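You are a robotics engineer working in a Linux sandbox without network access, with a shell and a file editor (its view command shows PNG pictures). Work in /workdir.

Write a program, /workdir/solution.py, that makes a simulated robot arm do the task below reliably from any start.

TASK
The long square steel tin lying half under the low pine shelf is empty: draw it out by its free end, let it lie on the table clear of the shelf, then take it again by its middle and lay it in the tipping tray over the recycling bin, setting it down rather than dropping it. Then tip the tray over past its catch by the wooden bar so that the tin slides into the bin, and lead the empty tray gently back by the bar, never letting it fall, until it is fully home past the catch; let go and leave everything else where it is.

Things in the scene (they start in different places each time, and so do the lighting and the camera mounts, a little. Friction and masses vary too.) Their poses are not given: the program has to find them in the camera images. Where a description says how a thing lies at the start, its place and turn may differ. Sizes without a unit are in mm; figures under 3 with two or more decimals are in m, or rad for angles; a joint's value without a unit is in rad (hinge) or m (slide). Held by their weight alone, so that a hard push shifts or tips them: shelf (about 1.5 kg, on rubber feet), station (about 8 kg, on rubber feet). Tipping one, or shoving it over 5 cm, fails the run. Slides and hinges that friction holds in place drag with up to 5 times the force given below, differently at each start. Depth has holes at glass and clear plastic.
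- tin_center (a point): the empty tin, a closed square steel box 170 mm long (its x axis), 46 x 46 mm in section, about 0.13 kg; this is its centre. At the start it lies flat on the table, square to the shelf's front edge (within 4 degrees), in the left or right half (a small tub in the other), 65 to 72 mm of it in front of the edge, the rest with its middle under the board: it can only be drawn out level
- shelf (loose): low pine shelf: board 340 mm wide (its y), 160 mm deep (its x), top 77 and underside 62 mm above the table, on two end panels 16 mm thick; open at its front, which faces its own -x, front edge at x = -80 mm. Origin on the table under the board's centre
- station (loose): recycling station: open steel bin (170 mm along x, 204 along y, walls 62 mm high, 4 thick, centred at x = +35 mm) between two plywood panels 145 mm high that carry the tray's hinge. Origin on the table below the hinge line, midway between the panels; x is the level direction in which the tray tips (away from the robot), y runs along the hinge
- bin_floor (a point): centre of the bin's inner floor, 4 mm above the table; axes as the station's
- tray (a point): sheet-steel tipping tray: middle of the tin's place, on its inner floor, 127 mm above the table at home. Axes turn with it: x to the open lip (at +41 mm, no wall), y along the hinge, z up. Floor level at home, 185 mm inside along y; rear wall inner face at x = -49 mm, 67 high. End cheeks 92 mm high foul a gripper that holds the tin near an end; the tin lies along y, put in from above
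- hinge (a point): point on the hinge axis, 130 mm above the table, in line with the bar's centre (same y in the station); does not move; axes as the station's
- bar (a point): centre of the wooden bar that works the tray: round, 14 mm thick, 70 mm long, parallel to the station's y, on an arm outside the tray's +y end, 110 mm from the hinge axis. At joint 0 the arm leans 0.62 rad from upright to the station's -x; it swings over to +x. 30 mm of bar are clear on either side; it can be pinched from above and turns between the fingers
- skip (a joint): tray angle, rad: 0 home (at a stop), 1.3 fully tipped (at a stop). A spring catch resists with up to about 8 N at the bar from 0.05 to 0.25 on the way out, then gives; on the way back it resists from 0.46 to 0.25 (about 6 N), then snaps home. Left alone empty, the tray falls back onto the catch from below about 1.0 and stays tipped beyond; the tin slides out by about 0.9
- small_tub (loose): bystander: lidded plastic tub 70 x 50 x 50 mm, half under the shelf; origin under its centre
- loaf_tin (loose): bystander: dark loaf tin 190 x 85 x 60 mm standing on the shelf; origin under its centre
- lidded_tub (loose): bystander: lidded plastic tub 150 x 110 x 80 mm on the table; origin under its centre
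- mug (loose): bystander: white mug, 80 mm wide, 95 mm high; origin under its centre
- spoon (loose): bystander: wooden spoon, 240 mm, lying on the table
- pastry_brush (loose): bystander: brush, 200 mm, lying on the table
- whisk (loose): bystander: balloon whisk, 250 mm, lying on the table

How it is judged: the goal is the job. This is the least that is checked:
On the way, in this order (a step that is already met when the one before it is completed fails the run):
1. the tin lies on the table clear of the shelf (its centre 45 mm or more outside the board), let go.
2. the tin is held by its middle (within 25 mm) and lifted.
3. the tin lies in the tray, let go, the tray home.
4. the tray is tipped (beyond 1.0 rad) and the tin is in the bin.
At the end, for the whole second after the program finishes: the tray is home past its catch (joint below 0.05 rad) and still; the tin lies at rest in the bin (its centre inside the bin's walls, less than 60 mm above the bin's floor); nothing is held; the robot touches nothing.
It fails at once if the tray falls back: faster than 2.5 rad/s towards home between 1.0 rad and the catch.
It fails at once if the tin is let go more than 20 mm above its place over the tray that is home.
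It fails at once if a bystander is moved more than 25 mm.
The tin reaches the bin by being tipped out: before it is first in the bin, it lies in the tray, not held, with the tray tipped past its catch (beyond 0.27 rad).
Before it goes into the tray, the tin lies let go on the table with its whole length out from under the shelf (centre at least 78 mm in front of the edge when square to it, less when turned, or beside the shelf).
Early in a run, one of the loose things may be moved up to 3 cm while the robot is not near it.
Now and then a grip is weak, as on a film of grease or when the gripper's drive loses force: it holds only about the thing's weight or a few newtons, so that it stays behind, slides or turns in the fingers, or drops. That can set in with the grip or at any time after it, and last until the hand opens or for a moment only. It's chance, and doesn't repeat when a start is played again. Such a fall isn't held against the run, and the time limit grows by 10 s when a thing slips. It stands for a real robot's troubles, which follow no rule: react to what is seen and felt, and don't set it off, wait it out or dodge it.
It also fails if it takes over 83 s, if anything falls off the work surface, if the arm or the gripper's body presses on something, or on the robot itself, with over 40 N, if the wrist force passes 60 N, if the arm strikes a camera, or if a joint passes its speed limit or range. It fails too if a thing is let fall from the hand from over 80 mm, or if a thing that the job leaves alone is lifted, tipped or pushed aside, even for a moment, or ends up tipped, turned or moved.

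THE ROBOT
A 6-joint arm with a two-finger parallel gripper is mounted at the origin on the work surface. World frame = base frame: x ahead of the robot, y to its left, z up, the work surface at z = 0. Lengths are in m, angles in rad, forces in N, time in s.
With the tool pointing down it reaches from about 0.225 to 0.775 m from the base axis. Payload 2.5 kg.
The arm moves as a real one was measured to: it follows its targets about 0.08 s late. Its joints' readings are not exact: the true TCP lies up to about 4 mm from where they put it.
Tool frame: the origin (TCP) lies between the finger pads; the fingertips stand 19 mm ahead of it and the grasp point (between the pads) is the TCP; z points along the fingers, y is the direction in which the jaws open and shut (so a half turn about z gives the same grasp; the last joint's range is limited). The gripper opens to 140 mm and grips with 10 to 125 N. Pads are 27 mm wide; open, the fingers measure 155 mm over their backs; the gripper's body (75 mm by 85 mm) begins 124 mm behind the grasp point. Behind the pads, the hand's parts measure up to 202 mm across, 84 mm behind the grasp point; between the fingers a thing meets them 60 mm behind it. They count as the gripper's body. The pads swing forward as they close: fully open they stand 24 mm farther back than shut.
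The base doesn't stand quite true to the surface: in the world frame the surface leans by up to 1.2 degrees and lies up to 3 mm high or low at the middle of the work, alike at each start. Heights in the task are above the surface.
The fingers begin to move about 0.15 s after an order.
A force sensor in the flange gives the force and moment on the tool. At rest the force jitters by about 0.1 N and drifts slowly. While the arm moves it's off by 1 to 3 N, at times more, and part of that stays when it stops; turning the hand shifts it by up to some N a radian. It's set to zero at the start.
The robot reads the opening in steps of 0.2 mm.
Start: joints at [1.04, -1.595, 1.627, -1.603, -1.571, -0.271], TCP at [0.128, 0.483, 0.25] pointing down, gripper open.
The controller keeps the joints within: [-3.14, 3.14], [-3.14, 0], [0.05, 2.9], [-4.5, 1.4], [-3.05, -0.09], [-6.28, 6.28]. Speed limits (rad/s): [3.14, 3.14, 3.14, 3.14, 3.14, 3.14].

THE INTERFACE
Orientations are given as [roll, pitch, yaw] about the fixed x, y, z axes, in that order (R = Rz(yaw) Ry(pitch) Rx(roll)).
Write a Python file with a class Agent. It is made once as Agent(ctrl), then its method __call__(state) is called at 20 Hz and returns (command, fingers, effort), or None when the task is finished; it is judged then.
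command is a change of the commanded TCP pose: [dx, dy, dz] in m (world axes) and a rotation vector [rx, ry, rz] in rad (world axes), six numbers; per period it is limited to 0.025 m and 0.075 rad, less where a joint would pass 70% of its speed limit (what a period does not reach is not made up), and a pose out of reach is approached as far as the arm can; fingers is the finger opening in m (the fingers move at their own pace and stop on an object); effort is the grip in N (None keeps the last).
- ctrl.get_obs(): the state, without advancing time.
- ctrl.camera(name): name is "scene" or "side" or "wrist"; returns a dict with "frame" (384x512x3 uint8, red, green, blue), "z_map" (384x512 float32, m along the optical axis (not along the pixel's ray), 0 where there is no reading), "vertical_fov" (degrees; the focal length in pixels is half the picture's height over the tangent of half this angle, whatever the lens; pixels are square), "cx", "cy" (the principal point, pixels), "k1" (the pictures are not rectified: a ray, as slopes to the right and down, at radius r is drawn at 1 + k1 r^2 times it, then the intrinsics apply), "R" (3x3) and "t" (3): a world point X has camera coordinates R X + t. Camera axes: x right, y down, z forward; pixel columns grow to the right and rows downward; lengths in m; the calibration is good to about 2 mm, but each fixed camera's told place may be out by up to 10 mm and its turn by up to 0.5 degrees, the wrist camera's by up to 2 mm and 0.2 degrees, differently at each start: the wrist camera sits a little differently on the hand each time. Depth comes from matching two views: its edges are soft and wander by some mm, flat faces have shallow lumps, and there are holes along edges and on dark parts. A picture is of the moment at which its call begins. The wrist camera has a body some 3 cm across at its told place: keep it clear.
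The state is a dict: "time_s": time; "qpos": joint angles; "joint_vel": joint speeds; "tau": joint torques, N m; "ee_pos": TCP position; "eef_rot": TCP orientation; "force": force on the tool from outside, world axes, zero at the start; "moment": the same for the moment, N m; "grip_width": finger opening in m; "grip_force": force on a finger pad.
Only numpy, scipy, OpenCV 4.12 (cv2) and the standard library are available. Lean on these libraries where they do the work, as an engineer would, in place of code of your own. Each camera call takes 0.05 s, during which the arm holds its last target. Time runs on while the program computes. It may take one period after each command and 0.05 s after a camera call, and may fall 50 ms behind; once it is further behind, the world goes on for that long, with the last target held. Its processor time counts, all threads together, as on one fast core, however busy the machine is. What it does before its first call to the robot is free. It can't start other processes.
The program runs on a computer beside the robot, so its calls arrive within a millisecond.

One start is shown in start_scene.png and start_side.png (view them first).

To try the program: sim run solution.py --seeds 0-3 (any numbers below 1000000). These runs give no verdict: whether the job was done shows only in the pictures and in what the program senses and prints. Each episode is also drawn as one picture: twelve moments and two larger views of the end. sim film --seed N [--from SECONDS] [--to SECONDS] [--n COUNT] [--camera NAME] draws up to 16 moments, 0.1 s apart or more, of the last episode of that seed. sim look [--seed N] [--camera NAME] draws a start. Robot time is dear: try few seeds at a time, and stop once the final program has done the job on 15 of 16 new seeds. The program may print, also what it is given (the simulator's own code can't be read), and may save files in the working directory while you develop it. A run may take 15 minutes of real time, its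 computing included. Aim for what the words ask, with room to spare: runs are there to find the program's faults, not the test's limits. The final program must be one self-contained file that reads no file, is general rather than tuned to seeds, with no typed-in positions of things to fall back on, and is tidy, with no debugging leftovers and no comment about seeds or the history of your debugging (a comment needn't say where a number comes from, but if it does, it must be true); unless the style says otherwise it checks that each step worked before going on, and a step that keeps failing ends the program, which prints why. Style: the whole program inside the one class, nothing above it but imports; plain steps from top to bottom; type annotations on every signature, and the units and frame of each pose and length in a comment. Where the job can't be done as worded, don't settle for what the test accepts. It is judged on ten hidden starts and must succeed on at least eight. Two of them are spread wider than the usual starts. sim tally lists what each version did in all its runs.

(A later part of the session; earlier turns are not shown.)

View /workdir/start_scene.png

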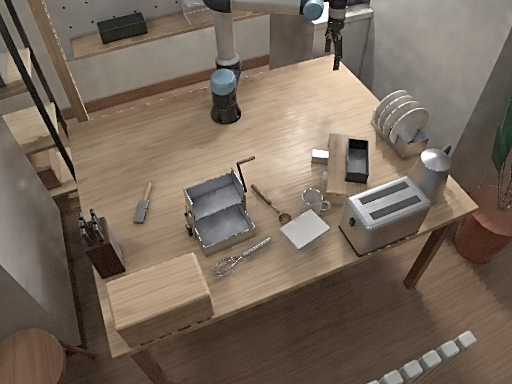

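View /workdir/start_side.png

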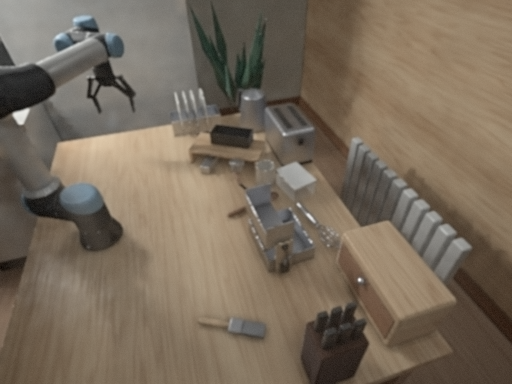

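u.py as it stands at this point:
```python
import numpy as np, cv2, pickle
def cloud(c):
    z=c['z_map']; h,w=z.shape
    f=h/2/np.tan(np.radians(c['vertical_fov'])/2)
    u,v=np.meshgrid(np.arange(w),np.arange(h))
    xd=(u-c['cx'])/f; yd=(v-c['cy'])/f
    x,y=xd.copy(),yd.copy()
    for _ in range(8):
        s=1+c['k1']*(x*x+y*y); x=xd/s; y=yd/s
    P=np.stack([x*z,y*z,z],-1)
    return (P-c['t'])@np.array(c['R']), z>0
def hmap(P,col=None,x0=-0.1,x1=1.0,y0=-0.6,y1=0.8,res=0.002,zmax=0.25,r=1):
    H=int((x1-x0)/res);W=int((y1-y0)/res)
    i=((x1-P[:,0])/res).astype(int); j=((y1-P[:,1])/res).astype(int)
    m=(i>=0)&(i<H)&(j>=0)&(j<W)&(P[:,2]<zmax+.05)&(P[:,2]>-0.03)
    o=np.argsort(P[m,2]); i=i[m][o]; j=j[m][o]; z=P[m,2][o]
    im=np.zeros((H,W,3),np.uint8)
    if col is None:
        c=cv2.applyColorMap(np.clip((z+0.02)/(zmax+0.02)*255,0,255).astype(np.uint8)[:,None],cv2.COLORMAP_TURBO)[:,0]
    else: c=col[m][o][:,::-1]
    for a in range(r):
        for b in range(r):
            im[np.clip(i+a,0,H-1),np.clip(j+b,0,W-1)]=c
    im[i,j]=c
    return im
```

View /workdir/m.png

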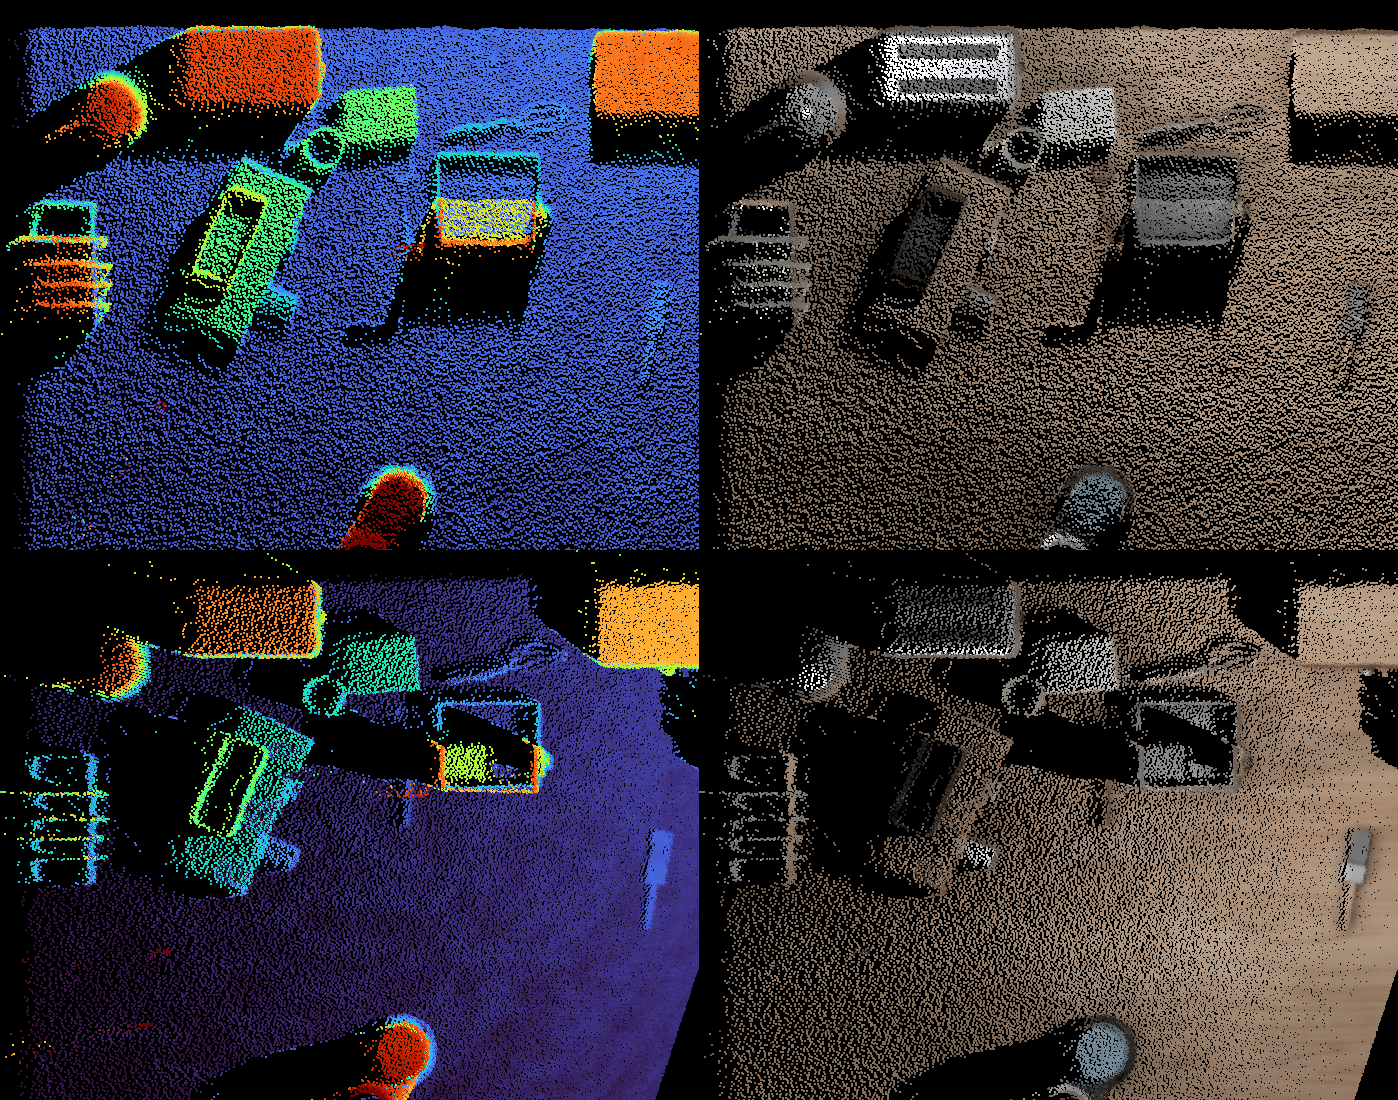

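```bash
cd /workdir; cat > cap1.py <<'E'
import numpy as np, pickle, time, os
from scipy.spatial.transform import Rotation as Rot
class Agent:
    def __init__(s, ctrl):
        s.c=ctrl; s.g=s.run(); s.w=0.14
    def __call__(s, st):
        s.st=st
        return next(s.g,None)
    def move(s,p,yaw,T):
        p0=s.p.copy(); y0=s.yaw; n=int(T/0.05)
        for i in range(1,n+1):
            u=i/n; a=u**3*(10-15*u+6*u*u)
            q=p0+(np.array(p)-p0)*a; y=y0+(yaw-y0)*a
            d=np.r_[q-s.p,0,0,y-s.yaw]; s.p=q; s.yaw=y
            yield d,s.w,20
        for i in range(6):
            print(i,round(s.st['time_s'],2),np.round((s.st['ee_pos']-s.p)*1000,2),s.st['force'].round(2),s.st['grip_width'])
            yield np.zeros(6),s.w,20
    def run(s):
        s.p=s.st['ee_pos'].copy(); s.yaw=s.st['eef_rot'][2]
        d={n:s.c.camera(n) for n in ('scene','side','wrist')}
        s.w=0.08
        yield from s.move([0.44,0.22,0.25],1.2,1.6)
        d['w1']=s.c.camera('wrist'); d['st1']=s.st
        s.w=0.046
        yield from s.move([0.58,-0.16,0.32],1.57,1.8)
        d['w2']=s.c.camera('wrist'); d['st2']=s.st
        k=len([f for f in os.listdir('d') if f.startswith('s1_')])
        pickle.dump(d,open(f'd/s1_{k}.pk','wb'))
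E
sim run cap1.py --seeds 0-5 | head -60; ls d
```

```text
seed 0: ran (5.55 s)
  peaks (forces smoothed over 0.04 s; joint_speed as a share of its limit): {'wrist_N': 1.3, 'joint_speed': 0.36}
  printed:
    0 1.75 [-0.45  0.32 -0.08] [ 1.49  0.19 -0.99] 0.08004
    1 1.8 [-0.08  0.02 -0.07] [ 0.99  0.13 -0.69] 0.08004
    2 1.85 [ 0.01 -0.04 -0.05] [ 1.13  0.53 -0.73] 0.08004
    3 1.9 [ 0.02 -0.03 -0.03] [ 1.03  0.43 -0.68] 0.08004
    4 1.95 [ 0.01 -0.02 -0.02] [ 1.16  0.34 -0.5 ] 0.08004
    5 2.0 [ 0.   -0.01 -0.01] [ 0.93  0.06 -0.45] 0.08004
    0 3.9 [-0.16  0.31 -0.2 ] [-2.29 -0.41 -0.52] 0.046
    1 3.95 [-0.03 -0.01 -0.11] [-2.62  0.4  -0.26] 0.046
    2 4.0 [-0.   -0.06 -0.06] [-3.03  0.65 -0.34] 0.046
    3 4.05 [-0.   -0.03 -0.05] [-2.76  0.48 -0.36] 0.046
    4 4.1 [ 0.   -0.02 -0.02] [-2.83  0.43 -0.17] 0.046
    5 4.15 [-0.01 -0.01 -0.01] [-3.04  0.88 -0.05] 0.046
seed 1: ran (5.55 s)
  peaks (forces smoothed over 0.04 s; joint_speed as a share of its limit): {'wrist_N': 1.3, 'joint_speed': 0.36}
  printed:
    0 1.75 [-0.45  0.32 -0.09] [-0.37 -0.34 -0.04] 0.08004
    1 1.8 [-0.07  0.02 -0.08] [-0.75 -0.16  0.23] 0.08004
    2 1.85 [ 0.02 -0.04 -0.05] [-0.83  0.05  0.14] 0.08004
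    3 1.9 [ 0.02 -0.03 -0.03] [-0.6  -0.09 -0.11] 0.08004
    4 1.95 [ 0.01 -0.02 -0.01] [-0.81  0.01 -0.12] 0.08004
    5 2.0 [ 0.01 -0.01 -0.01] [-0.85 -0.16 -0.01] 0.08004
    0 3.9 [-0.15  0.31 -0.2 ] [0.62 1.45 0.22] 0.046
    1 3.95 [-0.02 -0.01 -0.12] [1.08 1.43 0.12] 0.046
    2 4.0 [ 0.01 -0.05 -0.07] [0.99 1.84 0.24] 0.046
    3 4.05 [ 0.   -0.04 -0.04] [0.74 1.82 0.13] 0.046
    4 4.1 [ 0.   -0.02 -0.02] [ 0.73  1.78 -0.09] 0.046
    5 4.15 [ 0.   -0.01 -0.  ] [1.07 1.74 0.12] 0.046
seed 2: ran (5.55 s)
  peaks (forces smoothed over 0.04 s; joint_speed as a share of its limit): {'wrist_N': 1.3, 'joint_speed': 0.36}
  printed:
    0 1.75 [-0.45  0.32 -0.09] [-0.2  -0.91 -0.65] 0.08004
    1 1.8 [-0.06  0.01 -0.08] [-0.6  -0.54 -0.4 ] 0.08004
    2 1.85 [ 0.01 -0.04 -0.06] [-0.51 -0.45 -0.73] 0.08004
    3 1.9 [ 0.02 -0.03 -0.03] [-0.53 -0.35 -0.48] 0.08004
    4 1.95 [ 0.01 -0.02 -0.01] [-0.67 -0.48 -0.57] 0.08004
    5 2.0 [ 0.01 -0.01 -0.01] [-0.53 -0.35 -0.93] 0.08004
    0 3.9 [-0.15  0.31 -0.2 ] [0.21 0.15 0.45] 0.046
    1 3.95 [-0.02 -0.01 -0.12] [0.27 0.48 0.58] 0.046
    2 4.0 [ 0.01 -0.05 -0.07] [0.22 0.58 0.45] 0.046
    3 4.05 [ 0.   -0.04 -0.04] [0.28 0.25 0.41] 0.046
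    4 4.1 [ 0.01 -0.01 -0.02] [0.29 0.23 0.27] 0.046
    5 4.15 [ 0.   -0.01 -0.  ] [0.21 0.53 0.41] 0.046
seed 3: ran (5.6 s, 0.05 s of it while the program computed)
  peaks (forces smoothed over 0.04 s; joint_speed as a share of its limit): {'wrist_N': 1.3, 'joint_speed': 0.36}
  printed:
    0 1.8 [-0.44  0.32 -0.09] [ 0.28 -1.01 -0.63] 0.08004
    1 1.85 [-0.07  0.02 -0.08] [-0.03 -0.99 -0.45] 0.08004
    2 1.9 [ 0.02 -0.04 -0.05] [-0.13 -1.02 -0.54] 0.08004
    3 1.95 [ 0.03 -0.03 -0.03] [ 0.05 -0.92 -0.51] 0.08004
    4 2.0 [ 0.02 -0.03 -0.02] [-0.04 -0.85 -0.58] 0.08004
    5 2.05 [ 0.01 -0.01 -0.  ] [ 0.17 -0.66 -0.54] 0.08004
    0 3.95 [-0.15  0.3  -0.2 ] [-0.05  0.11 -0.72] 0.046
    1 4.0 [-0.01 -0.01 -0.11] [-0.25  0.46 -0.56] 0.046
    2 4.05 [ 0.01 -0.06 -0.07] [-0.61  0.51 -0.65] 0.046
    3 4.1 [ 0.   -0.04 -0.04] [-0.66  0.7  -0.6 ] 0.046
    4 4.15 [ 0.01 -0.02 -0.02] [-0.3   0.47 -0.76] 0.046
    5 4.2 [ 0.   -0.01 -0.01] [-0.3   0.39 -0.57] 0.046
s0_0.pk
s0_1.pk
s1_0.pk
s1_1.pk
s1_2.pk
s1_3.pk
s1_4.pk
s1_5.pk
```

```bash
cd /workdir; python3 -c "
from u import *
for k,n in enumerate(('w1','w2')):
  o=[]
  for i in range(6):
    d=pickle.load(open(f'd/s1_{i}.pk','rb'))
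    P,m=cloud(d[n]); z=P[...,2]
    c=cv2.applyColorMap(np.clip((z+0.02)/((0.17,0.27)[k])*255,0,255).astype(np.uint8),cv2.COLORMAP_TURBO); c[~m]=0
    o.append(np.hstack([d[n]['frame'][...,::-1],c]))
    print(d[n]['z_map'][m].min())
  cv2.imwrite(f'm{k}.png',np.vstack([np.hstack(o[0:2]),np.hstack(o[2:4]),np.hstack(o[4:6])]))
"
```

View /workdir/m0.png

View /workdir/m1.png

```text
0.08695687
0.08745825
0.08542973
0.08821197
0.08516341
0.08385181
0.08615374
0.087262504
0.08554052
0.088226125
0.085005365
0.08397507
```

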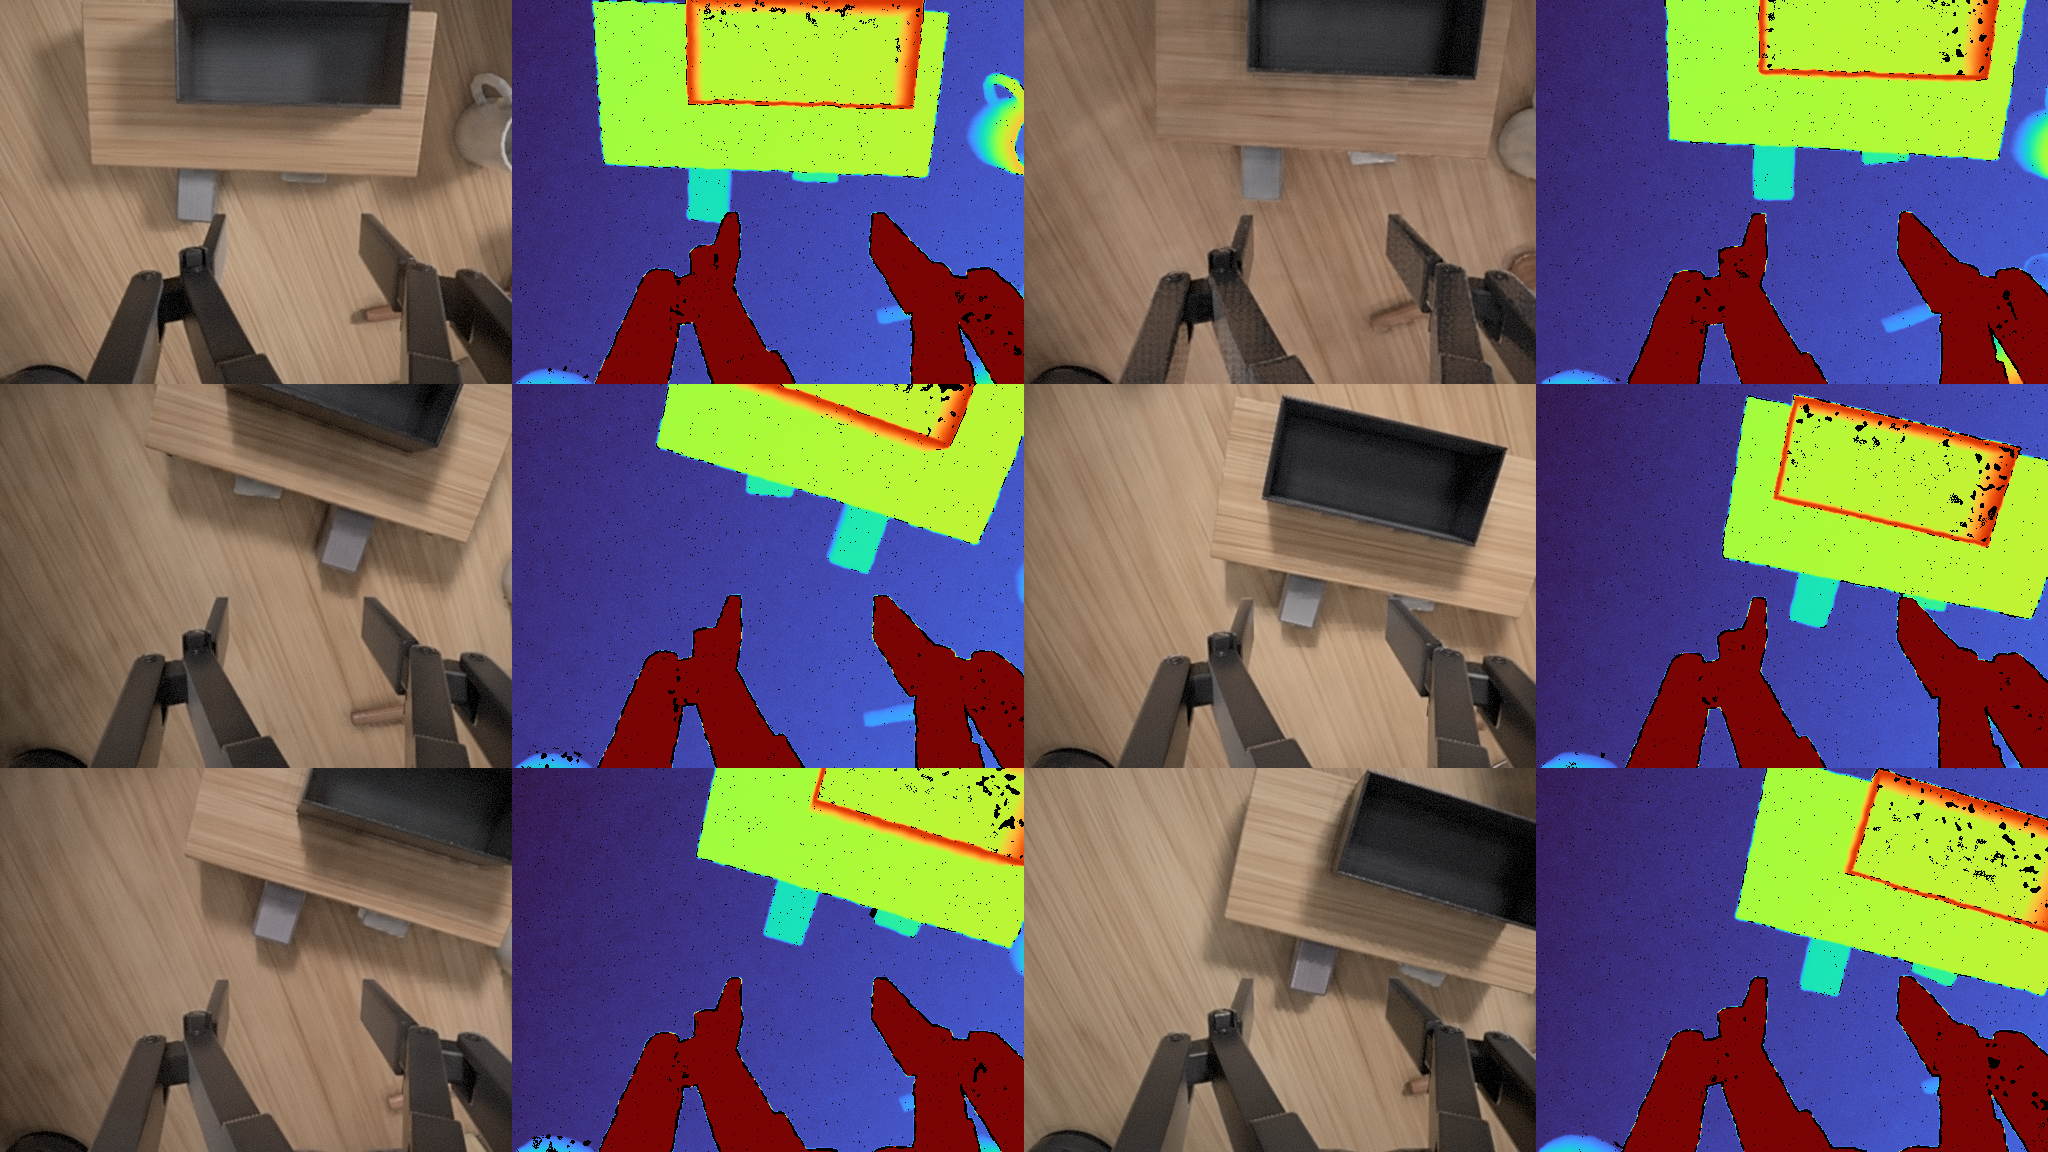

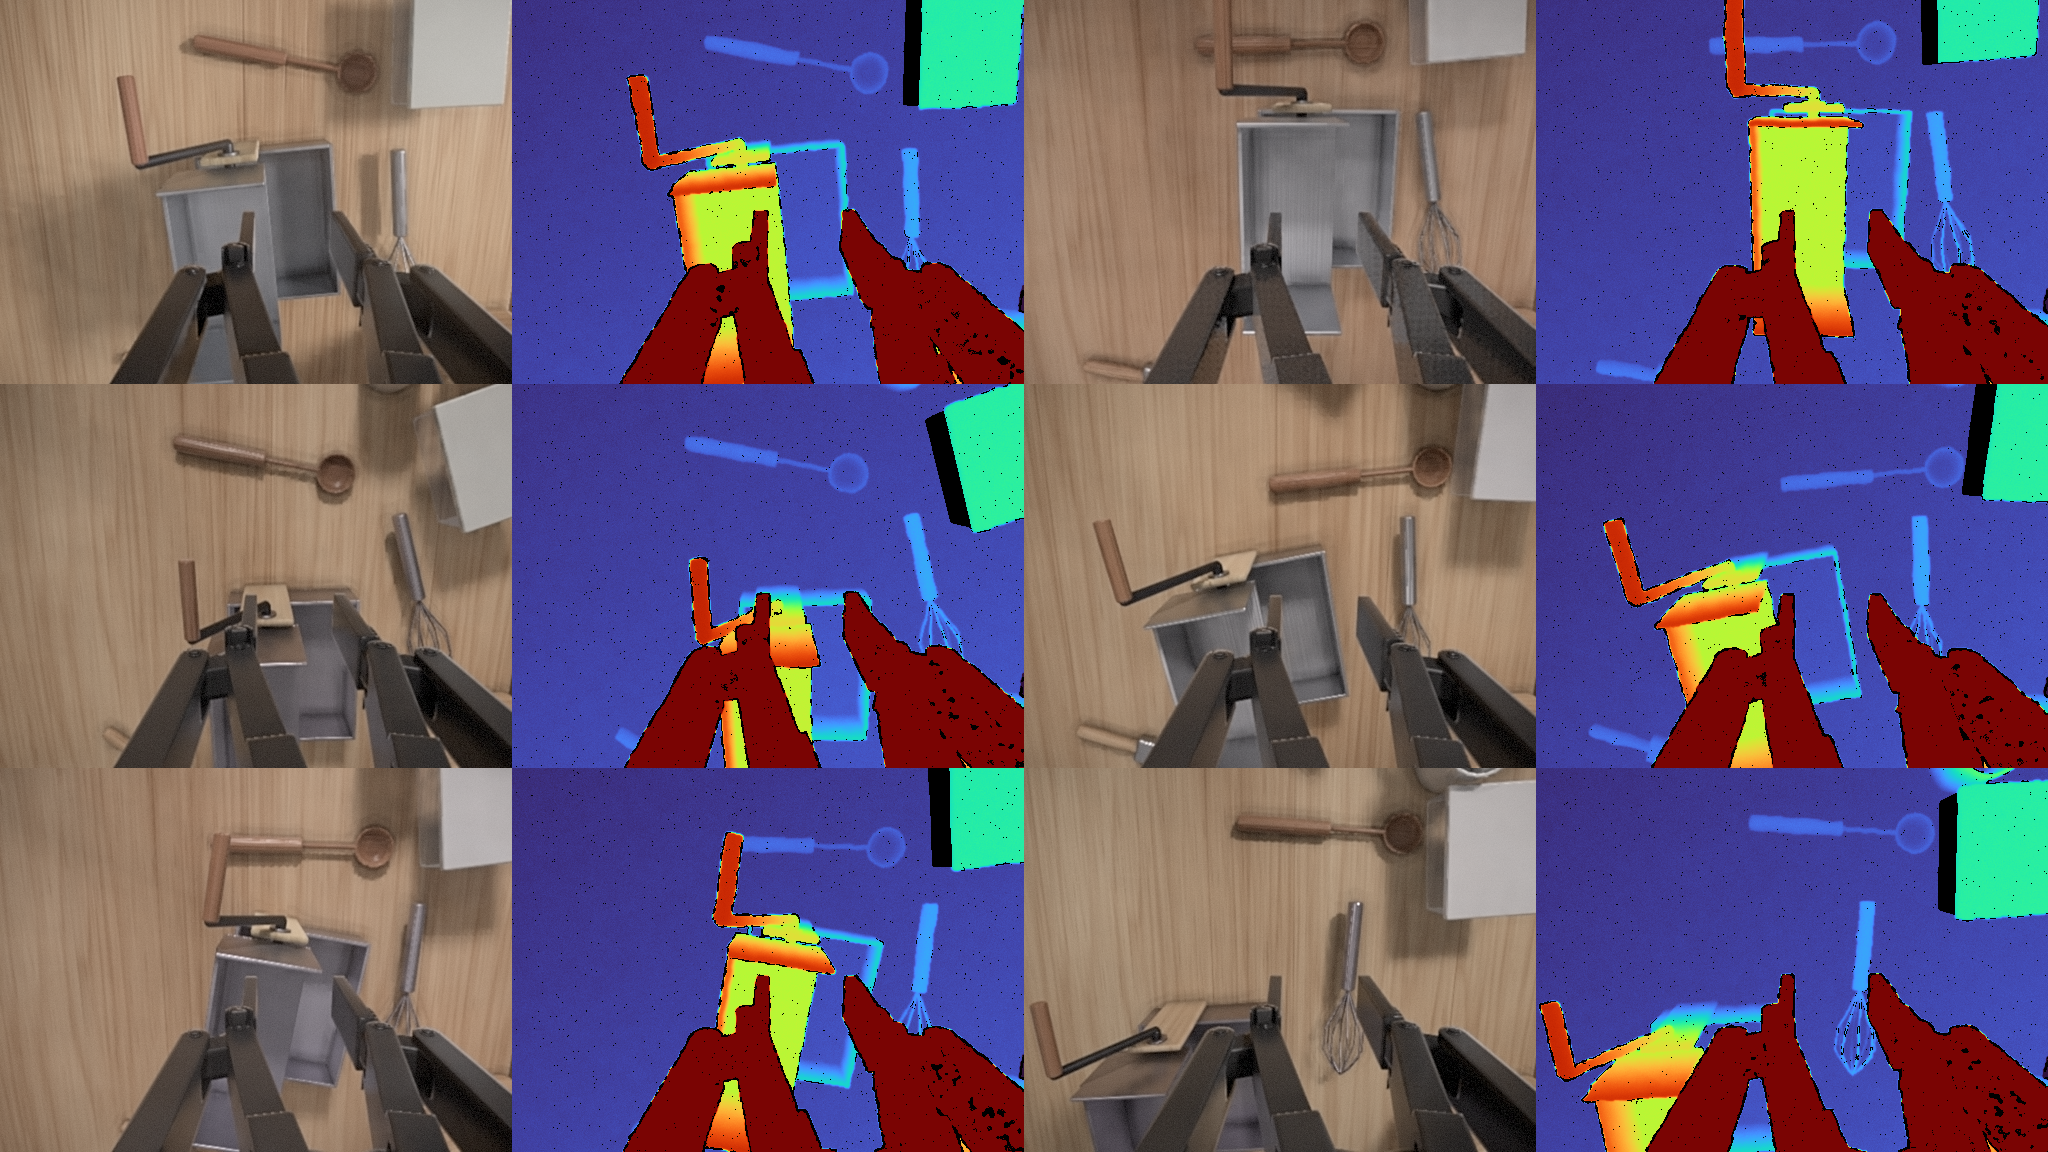

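```bash
cd /workdir; cat >> u.py <<'E'
def plane(P):
    Q=P[(np.abs(P[:,2])<0.04)&(P[:,0]>-0.1)&(P[:,0]<0.9)&(np.abs(P[:,1])<0.6)]
    A=np.c_[Q[:,:2],np.ones(len(Q))]; k=np.ones(len(Q),bool)
    for t in (0.015,0.008,0.004,0.003,0.003):
        c=np.linalg.lstsq(A[k],Q[k,2],rcond=None)[0]; r=Q[:,2]-A@c; k=np.abs(r)<t
    return c,r[k].std(),k.mean()
E
python3 -c "
from u import *
from scipy.spatial.transform import Rotation as Rot
np.set_printoptions(precision=4,suppress=True)
for i in range(6):
    d=pickle.load(open(f'd/s1_{i}.pk','rb'))
    for n in ('scene','side','wrist','w1','w2'):
        P,m=cloud(d[n]); c,s,k=plane(P[m]); print(i,n,np.degrees(c[:2]),round(1000*(c@[.44,.25,1]),1),round(1000*(c@[.58,-.15,1]),1),round(s*1000,2),round(k,2))
    for n,s in (('w1','st1'),('w2','st2')):
        R=Rot.from_euler('xyz',d[s]['eef_rot']).as_matrix(); print('cam in tool',R.T@(-d[n]['R'].T@d[n]['t']-d[s]['ee_pos']))
im=np.zeros((700,1500,3),np.uint8)
for i in range(3):
  d=pickle.load(open(f'd/s1_{i}.pk','rb'))
  for k,(n,s) in enumerate((('w1','st1'),('w2','st2'))):
    P,m=cloud(d[n]); R=Rot.from_euler('xyz',d[s]['eef_rot']).as_matrix(); T=(P[m]-d[s]['ee_pos'])@R; T=T[T[:,2]<0.04]
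    u=(T[:,1]*3000+300+k*600).astype(int); v=(T[:,2]*3000+500).astype(int); g=(u>=0)&(u<1200)&(v>=0)&(v<700); im[v[g],u[g],i]=255
    if k: u=(T[:,0]*3000+1350).astype(int); g=(u>=0)&(u<1500)&(v>=0)&(v<700); im[v[g],u[g],i]=255
im[20::30]//=2; im[20::30]+=50; im[:,::30]//=2; im[:,::30]+=50; im[500]=200; im[:,300]=im[:,900]=im[:,1350]=200
cv2.imwrite('m.png',im)
"
```

View /workdir/m.png

```text
0 scene [ 1.0086 -0.2593] -10.9 -6.6 1.67 0.5
0 side [ 0.7162 -0.637 ] -15.0 -8.8 1.52 0.74
0 wrist [ 1.1307 -0.8661] -6.5 2.3 0.89 0.98
0 w1 [ 0.7949 -0.9339] -9.1 -0.7 0.88 0.93
0 w2 [ 0.569  -0.8131] -9.4 -2.4 0.99 0.89
cam in tool [ 0.0823 -0.0204 -0.2047]
cam in tool [ 0.0823 -0.0204 -0.2047]
1 scene [ 0.59  -0.172] 10.6 13.3 1.66 0.51
1 side [ 0.5285 -0.3578] -12.2 -8.4 1.53 0.75
1 wrist [ 1.0209 -0.823 ] -7.7 0.5 0.88 0.97
1 w1 [ 0.6952 -0.8761] -9.5 -1.7 0.88 0.93
1 w2 [ 0.4515 -0.7941] -9.5 -2.9 0.99 0.89
cam in tool [ 0.0823 -0.0204 -0.2047]
cam in tool [ 0.0823 -0.0204 -0.2047]
2 scene [ 1.1095 -0.7336] -12.6 -4.7 1.67 0.49
2 side [ 1.0568 -1.0671] -19.5 -9.5 1.52 0.75
2 wrist [ 1.09   -0.8573] -6.1 2.6 0.89 0.98
2 w1 [ 0.7464 -0.9288] -8.5 -0.2 0.88 0.95
2 w2 [ 0.5204 -0.8251] -8.7 -1.7 0.98 0.91
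cam in tool [ 0.0823 -0.0204 -0.2047]
cam in tool [ 0.0823 -0.0204 -0.2047]
3 scene [ 0.924  -0.1098] -7.1 -4.1 1.66 0.49
3 side [ 1.3201 -0.4001] -6.1 -0.1 1.53 0.75
3 wrist [ 1.276  -0.8379] -6.5 2.4 0.89 0.99
3 w1 [ 0.9398 -0.9306] -9.8 -1.0 0.88 0.96
3 w2 [ 0.6969 -0.7703] -10.2 -3.1 0.99 0.89
cam in tool [ 0.0823 -0.0204 -0.2047]
cam in tool [ 0.0823 -0.0204 -0.2047]
4 scene [ 0.6447 -0.5699] -1.0 4.6 1.66 0.5
4 side [ 0.7286 -0.3375] -6.0 -1.9 1.54 0.74
4 wrist [ 1.1453 -0.8724] -7.7 1.2 0.88 0.99
4 w1 [ 0.7963 -0.9476] -10.4 -1.9 0.88 0.95
4 w2 [ 0.5822 -0.8296] -10.8 -3.6 0.98 0.91
cam in tool [ 0.0823 -0.0204 -0.2047]
cam in tool [ 0.0823 -0.0204 -0.2047]
5 scene [ 0.7171 -0.7181] -13.2 -6.4 1.67 0.5
5 side [ 1.0436 -0.3038] -0.0 4.6 1.52 0.76
5 wrist [ 1.194  -0.8235] -6.8 1.8 0.88 0.99
5 w1 [ 0.8677 -0.9078] -9.6 -1.2 0.88 0.95
5 w2 [ 0.6199 -0.7569] -9.6 -2.8 0.98 0.92
cam in tool [ 0.0823 -0.0204 -0.2047]
cam in tool [ 0.0823 -0.0204 -0.2047]
```

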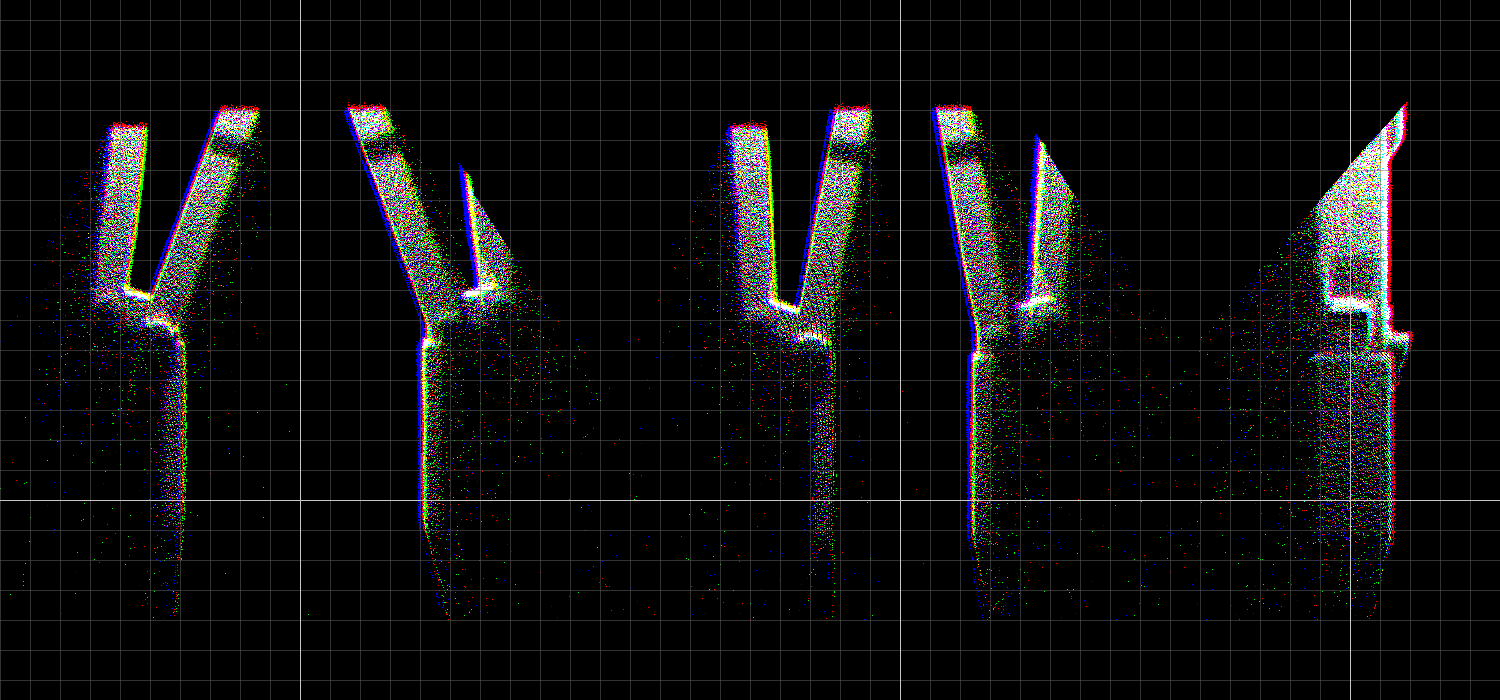

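```bash
cd /workdir; cat > p1.py <<'E'
from u import *
import time
from scipy.spatial.transform import Rotation as Rot
from scipy.optimize import least_squares
np.set_printoptions(precision=4,suppress=True)
def level(c):
    P,m=cloud(c); co,_,_=plane(P[m][::7])
    n=np.array([-co[0],-co[1],1]); n/=np.linalg.norm(n)
    R=Rot.align_vectors([n],[[0,0,1]])[0].as_matrix()
    return (P-[0,0,co[2]])@R,m
SHELF=[((.067,.087),(-.08,.08,-.17,.17),1),((.067,.087),(-.11,.11,-.2,.2),-.4),((-.02,.025),(-.07,.07,-.16,.16),-1)]
STAT=[((.117,.137),(-.045,.041,-.09,.09),1.5),((.117,.137),(-.085,.12,-.14,.14),-.5),((.035,.07),(.108,.128,-.102,.102),1),((-.02,.025),(.05,.11,-.09,.09),.5),((.16,.225),(-.06,-.04,-.1,.1),1),((.16,.225),(-.05,.04,.085,.105),1),((.16,.225),(-.05,.04,-.105,-.085),1)]
def match(P,T,c,half,res,yaws):
    n=int(2*(half+.22)/res); best=(-1e9,)
    k=int(half/res); mid=n//2
    bands={b:P[(P[:,2]>b[0])&(P[:,2]<b[1]),:2]-c for b,_,_ in T}
    for yaw in yaws:
        R=np.array([[np.cos(yaw),-np.sin(yaw)],[np.sin(yaw),np.cos(yaw)]])
        I={}
        for b,Q in bands.items():
            ij=np.floor(Q@R/res).astype(int)+mid; ij=ij[((ij>=0)&(ij<n)).all(1)]
            g=np.zeros((n,n),np.uint8); g[ij[:,0],ij[:,1]]=1; I[b]=cv2.integral(g)
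        S=0
        for b,r,w in T:
            x0,x1,y0,y1=[slice(mid-k+int(round(v/res)),mid+k+1+int(round(v/res))) for v in r]
            S=S+w*(I[b][x1,y1]-I[b][x0,y1]-I[b][x1,y0]+I[b][x0,y0])
        i,j=np.unravel_index(S.argmax(),S.shape)
        if S[i,j]*res*res>best[0]: best=(S[i,j]*res*res,*(c+R@np.array([i-k,j-k])*res),yaw)
    return np.array(best)
if __name__=='__main__':
  for i in range(6):
    d=pickle.load(open(f'd/s1_{i}.pk','rb'))
    for n in('scene','side'):
        P,m=level(d[n]); P=P[m]; P=P[np.hypot(P[:,0],P[:,1])<.9]
        t=time.time()
        a=match(P,SHELF,np.array([.45,0]),.5,.008,np.arange(-.5,2.6,.09)); b=match(P,STAT,np.array([.45,0]),.5,.008,np.arange(-1.5,1.5,.09))
        print(i,n,a,b,time.time()-t)
    P,m=level(d['w1']); print('   w1',match(P[m][::2],SHELF,a[1:3],.05,.003,a[3]+np.arange(-.15,.15,.015)))
    P,m=level(d['w2']); print('   w2',match(P[m][::2],STAT,b[1:3],.05,.003,b[3]+np.arange(-.15,.15,.015)))
E
python3 p1.py
```

```text
0 scene [0.0215 0.4572 0.3137 1.21  ] [ 0.0257  0.5129 -0.2302  0.03  ] 0.18141555786132812
0 side [ 0.0074  0.9005 -0.0079  1.66  ] [ 0.0159  0.5212 -0.238   0.03  ] 0.256544828414917
   w1 [ 0.      0.9455 -0.0587  1.51  ]
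   w2 [ 0.0154  0.5355 -0.2542  0.135 ]
1 scene [0.0228 0.5032 0.312  1.12  ] [ 0.026   0.5672 -0.1726  0.03  ] 0.17886805534362793
1 side [0.0089 0.5032 0.312  1.12  ] [ 0.015   0.5752 -0.1723  0.03  ] 0.3170037269592285
   w1 [0.0269 0.4994 0.3038 1.135 ]
   w2 [ 0.0204  0.5752 -0.2023  0.    ]
2 scene [0.0241 0.5418 0.3292 0.94  ] [ 0.0262  0.5478 -0.3252  0.03  ] 0.2188243865966797
2 side [ 0.0092  0.9416 -0.012   1.93  ] [ 0.0182  0.5591 -0.3191 -0.06  ] 0.32268238067626953
   w1 [ 0.      0.9985 -0.0489  1.78  ]
   w2 [ 0.0088  0.5649 -0.307   0.015 ]
3 scene [0.0246 0.5338 0.2483 1.03  ] [ 0.0253  0.4866 -0.2867  0.21  ] 0.2506546974182129
3 side [0.0106 0.5475 0.2401 1.03  ] [ 0.0176  0.51   -0.2817  0.21  ] 0.2842433452606201
   w1 [0.0281 0.5345 0.2305 1.015 ]
   w2 [ 0.0129  0.5065 -0.2946  0.195 ]
4 scene [0.0229 0.5582 0.2974 0.94  ] [ 0.0254  0.534  -0.2473 -0.15  ] 0.23597383499145508
4 side [0.0102 0.5647 0.2927 0.94  ] [ 0.0187  0.5431 -0.2406 -0.15  ] 0.3343033790588379
   w1 [0.0223 0.5605 0.292  0.94  ]
   w2 [ 0.0135  0.5582 -0.2611 -0.15  ]
5 scene [0.0229 0.551  0.2333 0.94  ] [ 0.0251  0.4382 -0.4085  0.03  ] 0.26981210708618164
5 side [0.0091 0.5585 0.2428 1.03  ] [ 0.0207  0.4458 -0.3923  0.03  ] 0.3367016315460205
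   w1 [0.0272 0.5567 0.2404 0.955 ]
   w2 [ 0.0062  0.4095 -0.3499  0.075 ]
```

```bash
cd /workdir; cat > p2.py <<'E'
from p1 import *
rows=[]
for i,pose in ((0,(.5355,-.2542,.135)),(1,(.5752,-.2023,0)),(3,(.5065,-.2946,.195)),(4,(.5582,-.2611,-.15))):
    d=pickle.load(open(f'd/s1_{i}.pk','rb'))
    P,m=level(d['w2']); C=d['w2']['frame'][m][:,::-1]; P=P[m]
    Q=(P-[*pose[:2],0])@Rot.from_euler('z',pose[2]).as_matrix()
    k=(np.abs(Q[:,0]-.02)<.13)&(np.abs(Q[:,1]-.04)<.18)&(Q[:,2]<.26)&(Q[:,2]>.008); Q=Q[k]
    c=cv2.applyColorMap(np.clip(Q[:,2]/.25*255,0,255).astype(np.uint8)[:,None],cv2.COLORMAP_TURBO)[:,0]
    ims=[]
    for (a,a0,a1),(b,b0,b1) in (((1,-.14,.22),(0,-.11,.15)),((1,-.14,.22),(2,0,.26)),((0,-.11,.15),(2,0,.26))):
        S=2000; im=np.zeros((int((b1-b0)*S+.5),int((a1-a0)*S+.5),3),np.uint8)
        for g in np.arange(-.2,.3,.02):
            col=(160,)*3 if abs(g)<1e-6 else (60,)*3
            cv2.line(im,(int((g-a0)*S+.5),0),(int((g-a0)*S+.5),999),col); cv2.line(im,(0,int((b1-g)*S+.5)),(999,int((b1-g)*S+.5)),col)
        im[np.clip(((b1-Q[:,b])*S).astype(int),0,im.shape[0]-1),np.clip(((Q[:,a]-a0)*S).astype(int),0,im.shape[1]-1)]=c
        ims.append(im)
    rows.append(np.hstack(ims))
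cv2.imwrite('m.png',np.vstack(rows[:3]))
E
python3 p2.py
```

View /workdir/m.png

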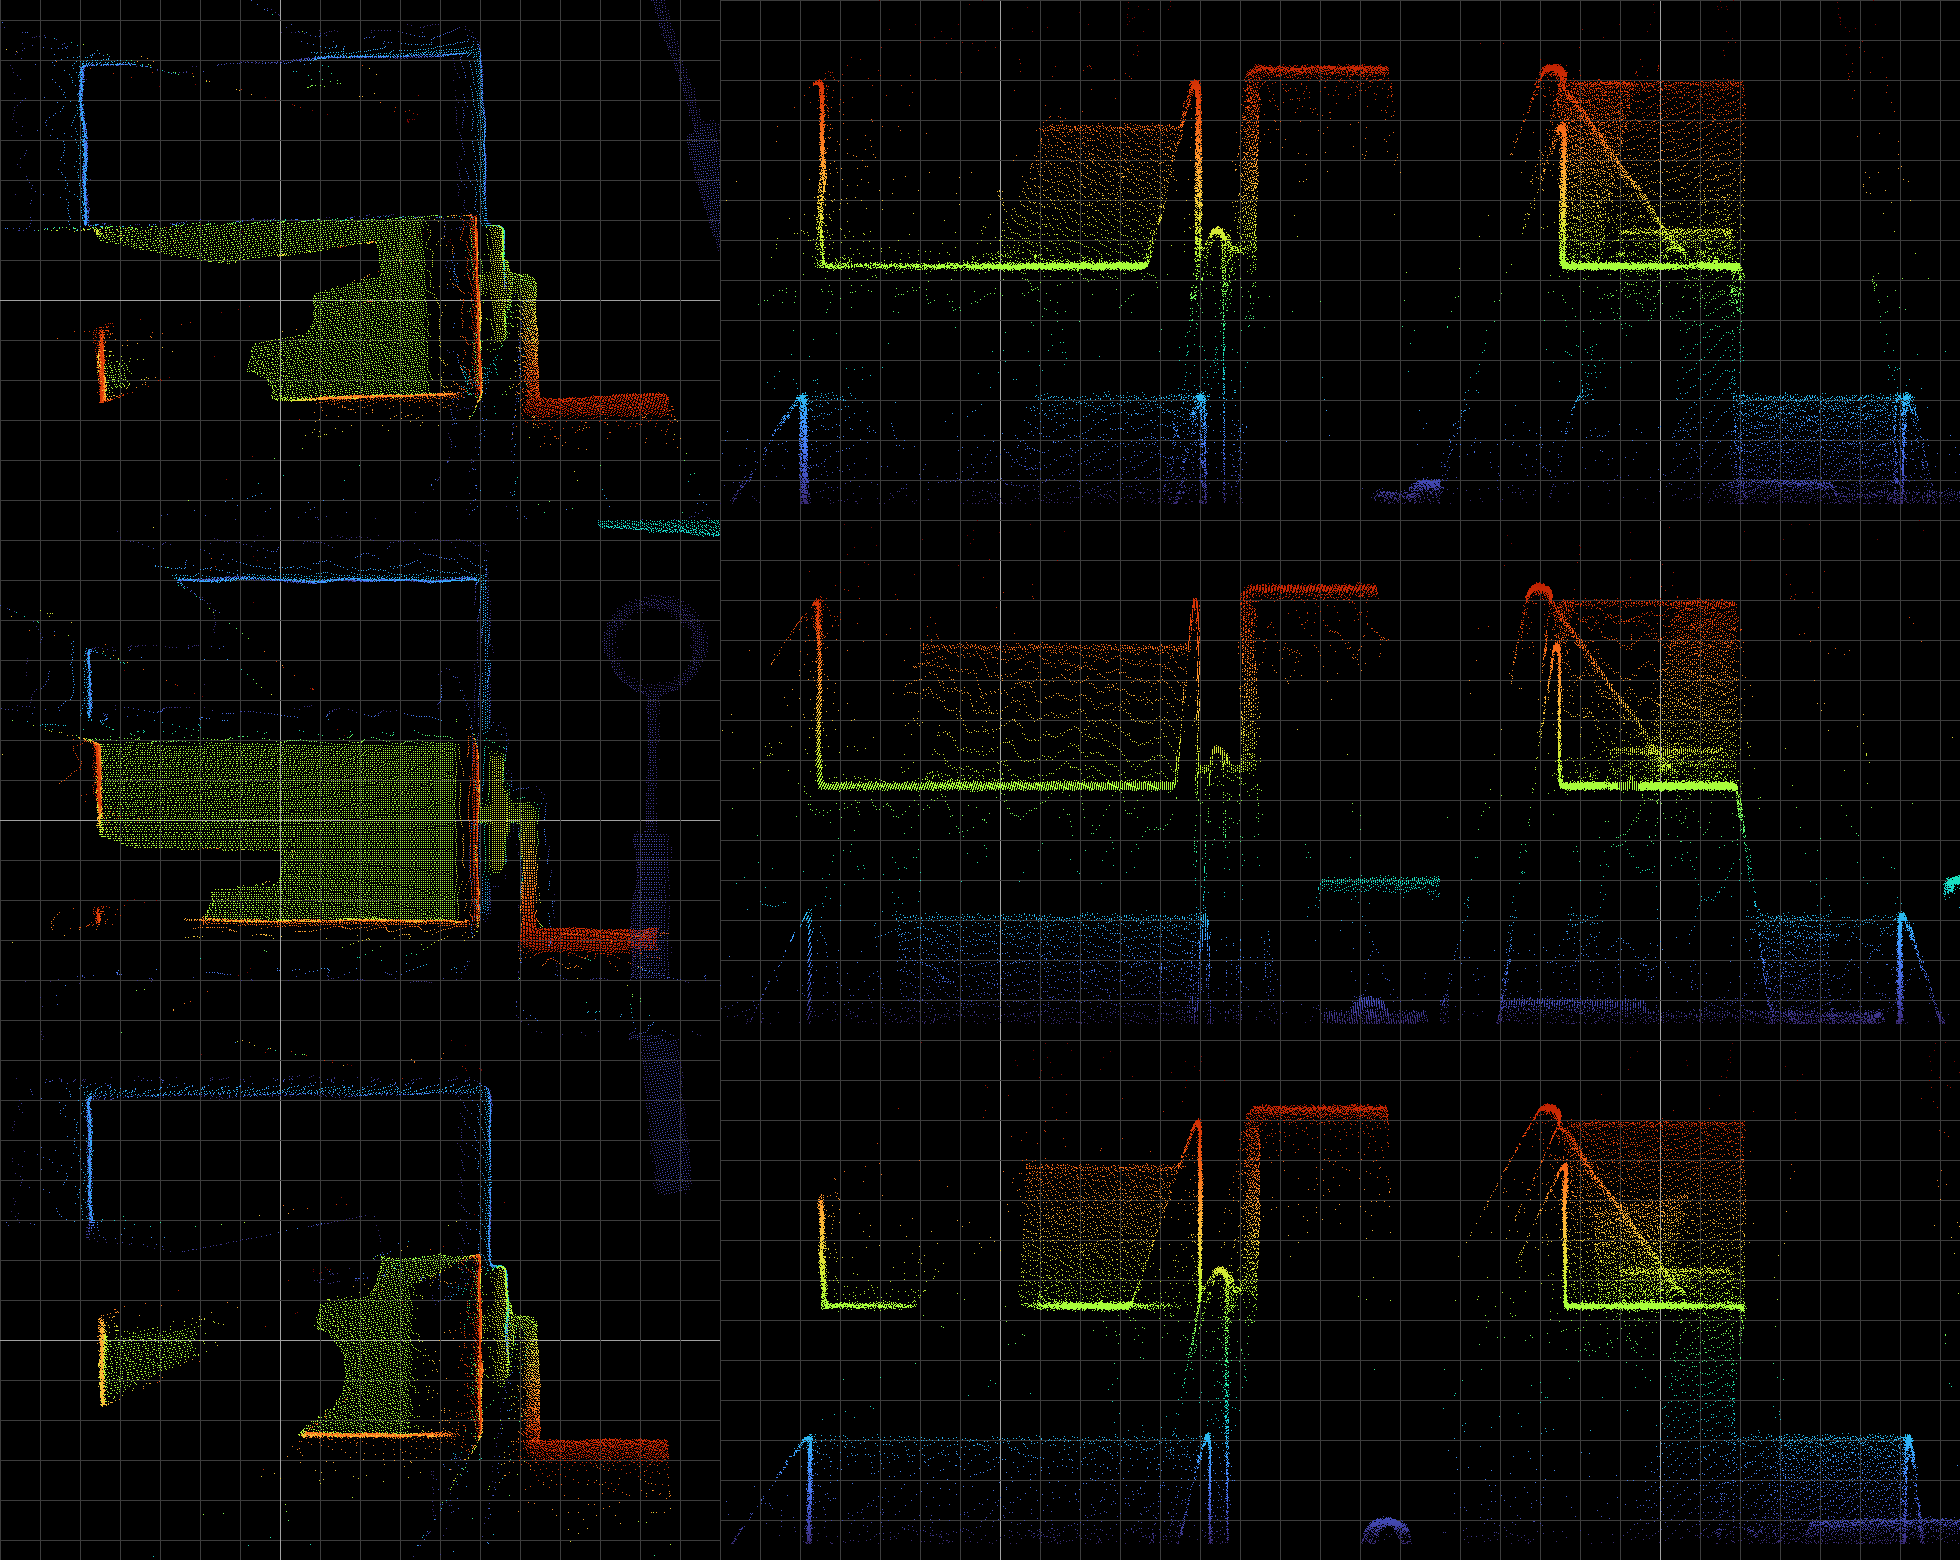

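```bash
cd /workdir; cat > p3.py <<'E'
from p1 import *
def boxes(tx,th):
    return np.array([[tx-.049-th,tx+.041,-.0925,.0925,.124,.127],[tx-.049-th,tx-.049,-.0925,.0925,.124,.194],
     [tx-.049-th,tx+.041,.0925,.0925+th,.124,.219],[tx-.049-th,tx+.041,-.0925-th,-.0925,.124,.219],
     [.116,.12,-.102,.102,0,.062],[-.05,-.046,-.102,.102,0,.062],[-.05,.12,.098,.102,0,.062],[-.05,.12,-.102,-.098,0,.062]])
def sdf(Q,B):
    q=np.maximum(B[:,0::2]-Q[:,None],Q[:,None]-B[:,1::2])
    return (np.linalg.norm(np.maximum(q,0),axis=2)+np.minimum(q.max(2),0)).min(1)
def loc(P,p): return (P-[p[0],p[1],0])@Rot.from_euler('z',p[2]).as_matrix()
for i,pose in ((0,(.5355,-.2542,.135)),(1,(.5752,-.2023,0)),(2,(.5649,-.307,.015)),(3,(.5065,-.2946,.195)),(4,(.5582,-.2611,-.15))):
    d=pickle.load(open(f'd/s1_{i}.pk','rb'))
    P,m=level(d['w2']); P=P[m]; P=P[(P[:,2]>.012)&(P[:,2]<.24)]
    S=P[sdf(loc(P,pose),boxes(0,.003))<.015][::3]
    r=least_squares(lambda p:sdf(loc(S,p),boxes(*p[3:])),[*pose,0,.003],loss='cauchy',f_scale=.0015,x_scale=[1,1,10,1,1])
    Q=loc(P,r.x); b=Q[(Q[:,2]>.215)&(Q[:,1]>.135)&(Q[:,1]<.22)&(np.abs(Q[:,0]+.06)<.03)]
    c=least_squares(lambda p:np.hypot(b[:,0]-p[0],b[:,2]-p[1])-.007,[-.064,.219],loss='cauchy',f_scale=.001).x
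    e=Q[(np.hypot(Q[:,0]-c[0],Q[:,2]-c[1])<.009)&(Q[:,1]>.11)&(Q[:,2]>.222)]
    fl=Q[(np.abs(Q[:,0])<.03)&(np.abs(Q[:,1])<.07)&(np.abs(Q[:,2]-.127)<.01)]
    print(i,r.x,(np.abs(r.fun)<.002).mean(),'bar',c,np.percentile(e[:,1],[.5,99.5]),np.median(fl[:,2]) if len(fl) else 0,r.nfev)
print('tin')
for i in range(6):
    d=pickle.load(open(f'd/s1_{i}.pk','rb'))
    P,m=level(d['w1'])
    mk=(m&(np.abs(P[...,2]-.048)<.008)).astype(np.uint8); mk=cv2.morphologyEx(cv2.morphologyEx(mk,cv2.MORPH_CLOSE,np.ones((3,3))),cv2.MORPH_OPEN,np.ones((5,5)))
    n,lab=cv2.connectedComponents(mk)
    print(i,'board',np.median(P[m&(np.abs(P[...,2]-.077)<.005),2]))
    for k in range(1,n):
        g=(lab==k)&m; Q=P[g]
        if len(Q)>150: print('  ',len(Q),np.median(Q[:,2]).round(4),np.round(cv2.minAreaRect((Q[:,:2]*1000).astype(np.float32))[1],1),np.median(d['w1']['frame'][g],0))
E
python3 p3.py
```

```text
0 [ 0.5392 -0.2508  0.0984 -0.0051  0.0126] 0.7820914214151534 bar [-0.0642  0.2192] [0.119  0.1888] 0.12693099772389846 13
1 [ 0.5754 -0.1959  0.0005 -0.0015  0.0046] 0.890592222042924 bar [-0.0607  0.2195] [0.115  0.1819] 0.1269927608080222 9
2 [ 0.5724 -0.3189  0.0142 -0.0065  0.0143] 0.6841505131128849 bar [-0.069   0.2191] [0.1106 0.1732] 0.12699919455302916 17
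3 [ 0.5088 -0.2866  0.1885  0.0014  0.004 ] 0.8531031031031031 bar [-0.0616  0.2193] [0.1166 0.1857] 0.12700022852416354 10
4 [ 0.5609 -0.2544 -0.1697 -0.0012  0.0041] 0.8822986383567967 bar [-0.0604  0.219 ] [0.1167 0.1855] 0.12677199096544284 9
tin
0 board 0.07768229341682198
   434 0.0482 [59.8 14.4] [119. 103.  90.]
   1922 0.0455 [64.2 44.6] [135. 133. 135.]
   356 0.0498 [12.4 48.2] [108.  97.  88.]
1 board 0.07772705033098276
   415 0.0483 [57.  14.7] [134. 119. 107.]
   2037 0.0459 [63.1 44.1] [118. 115. 117.]
   390 0.0502 [14.3 49.7] [151. 143. 139.]
2 board 0.07733964456943129
   606 0.0498 [17.4 49.7] [97. 93. 89.]
   2392 0.0457 [67.2 46.4] [111. 103. 105.]
3 board 0.07772636511188603
   1788 0.0456 [63.1 44.4] [127. 122. 121.]
   247 0.0501 [15.3 37.5] [126. 120. 118.]
4 board 0.07757061154871475
   2186 0.0458 [62.7 45.4] [113.  105.  109.5]
   632 0.0498 [17.3 51.5] [113. 108. 106.]
5 board 0.0775740497156884
   1960 0.0458 [64.2 44.9] [110. 103. 107.]
   467 0.0499 [17.1 52.7] [115. 110. 107.]
```

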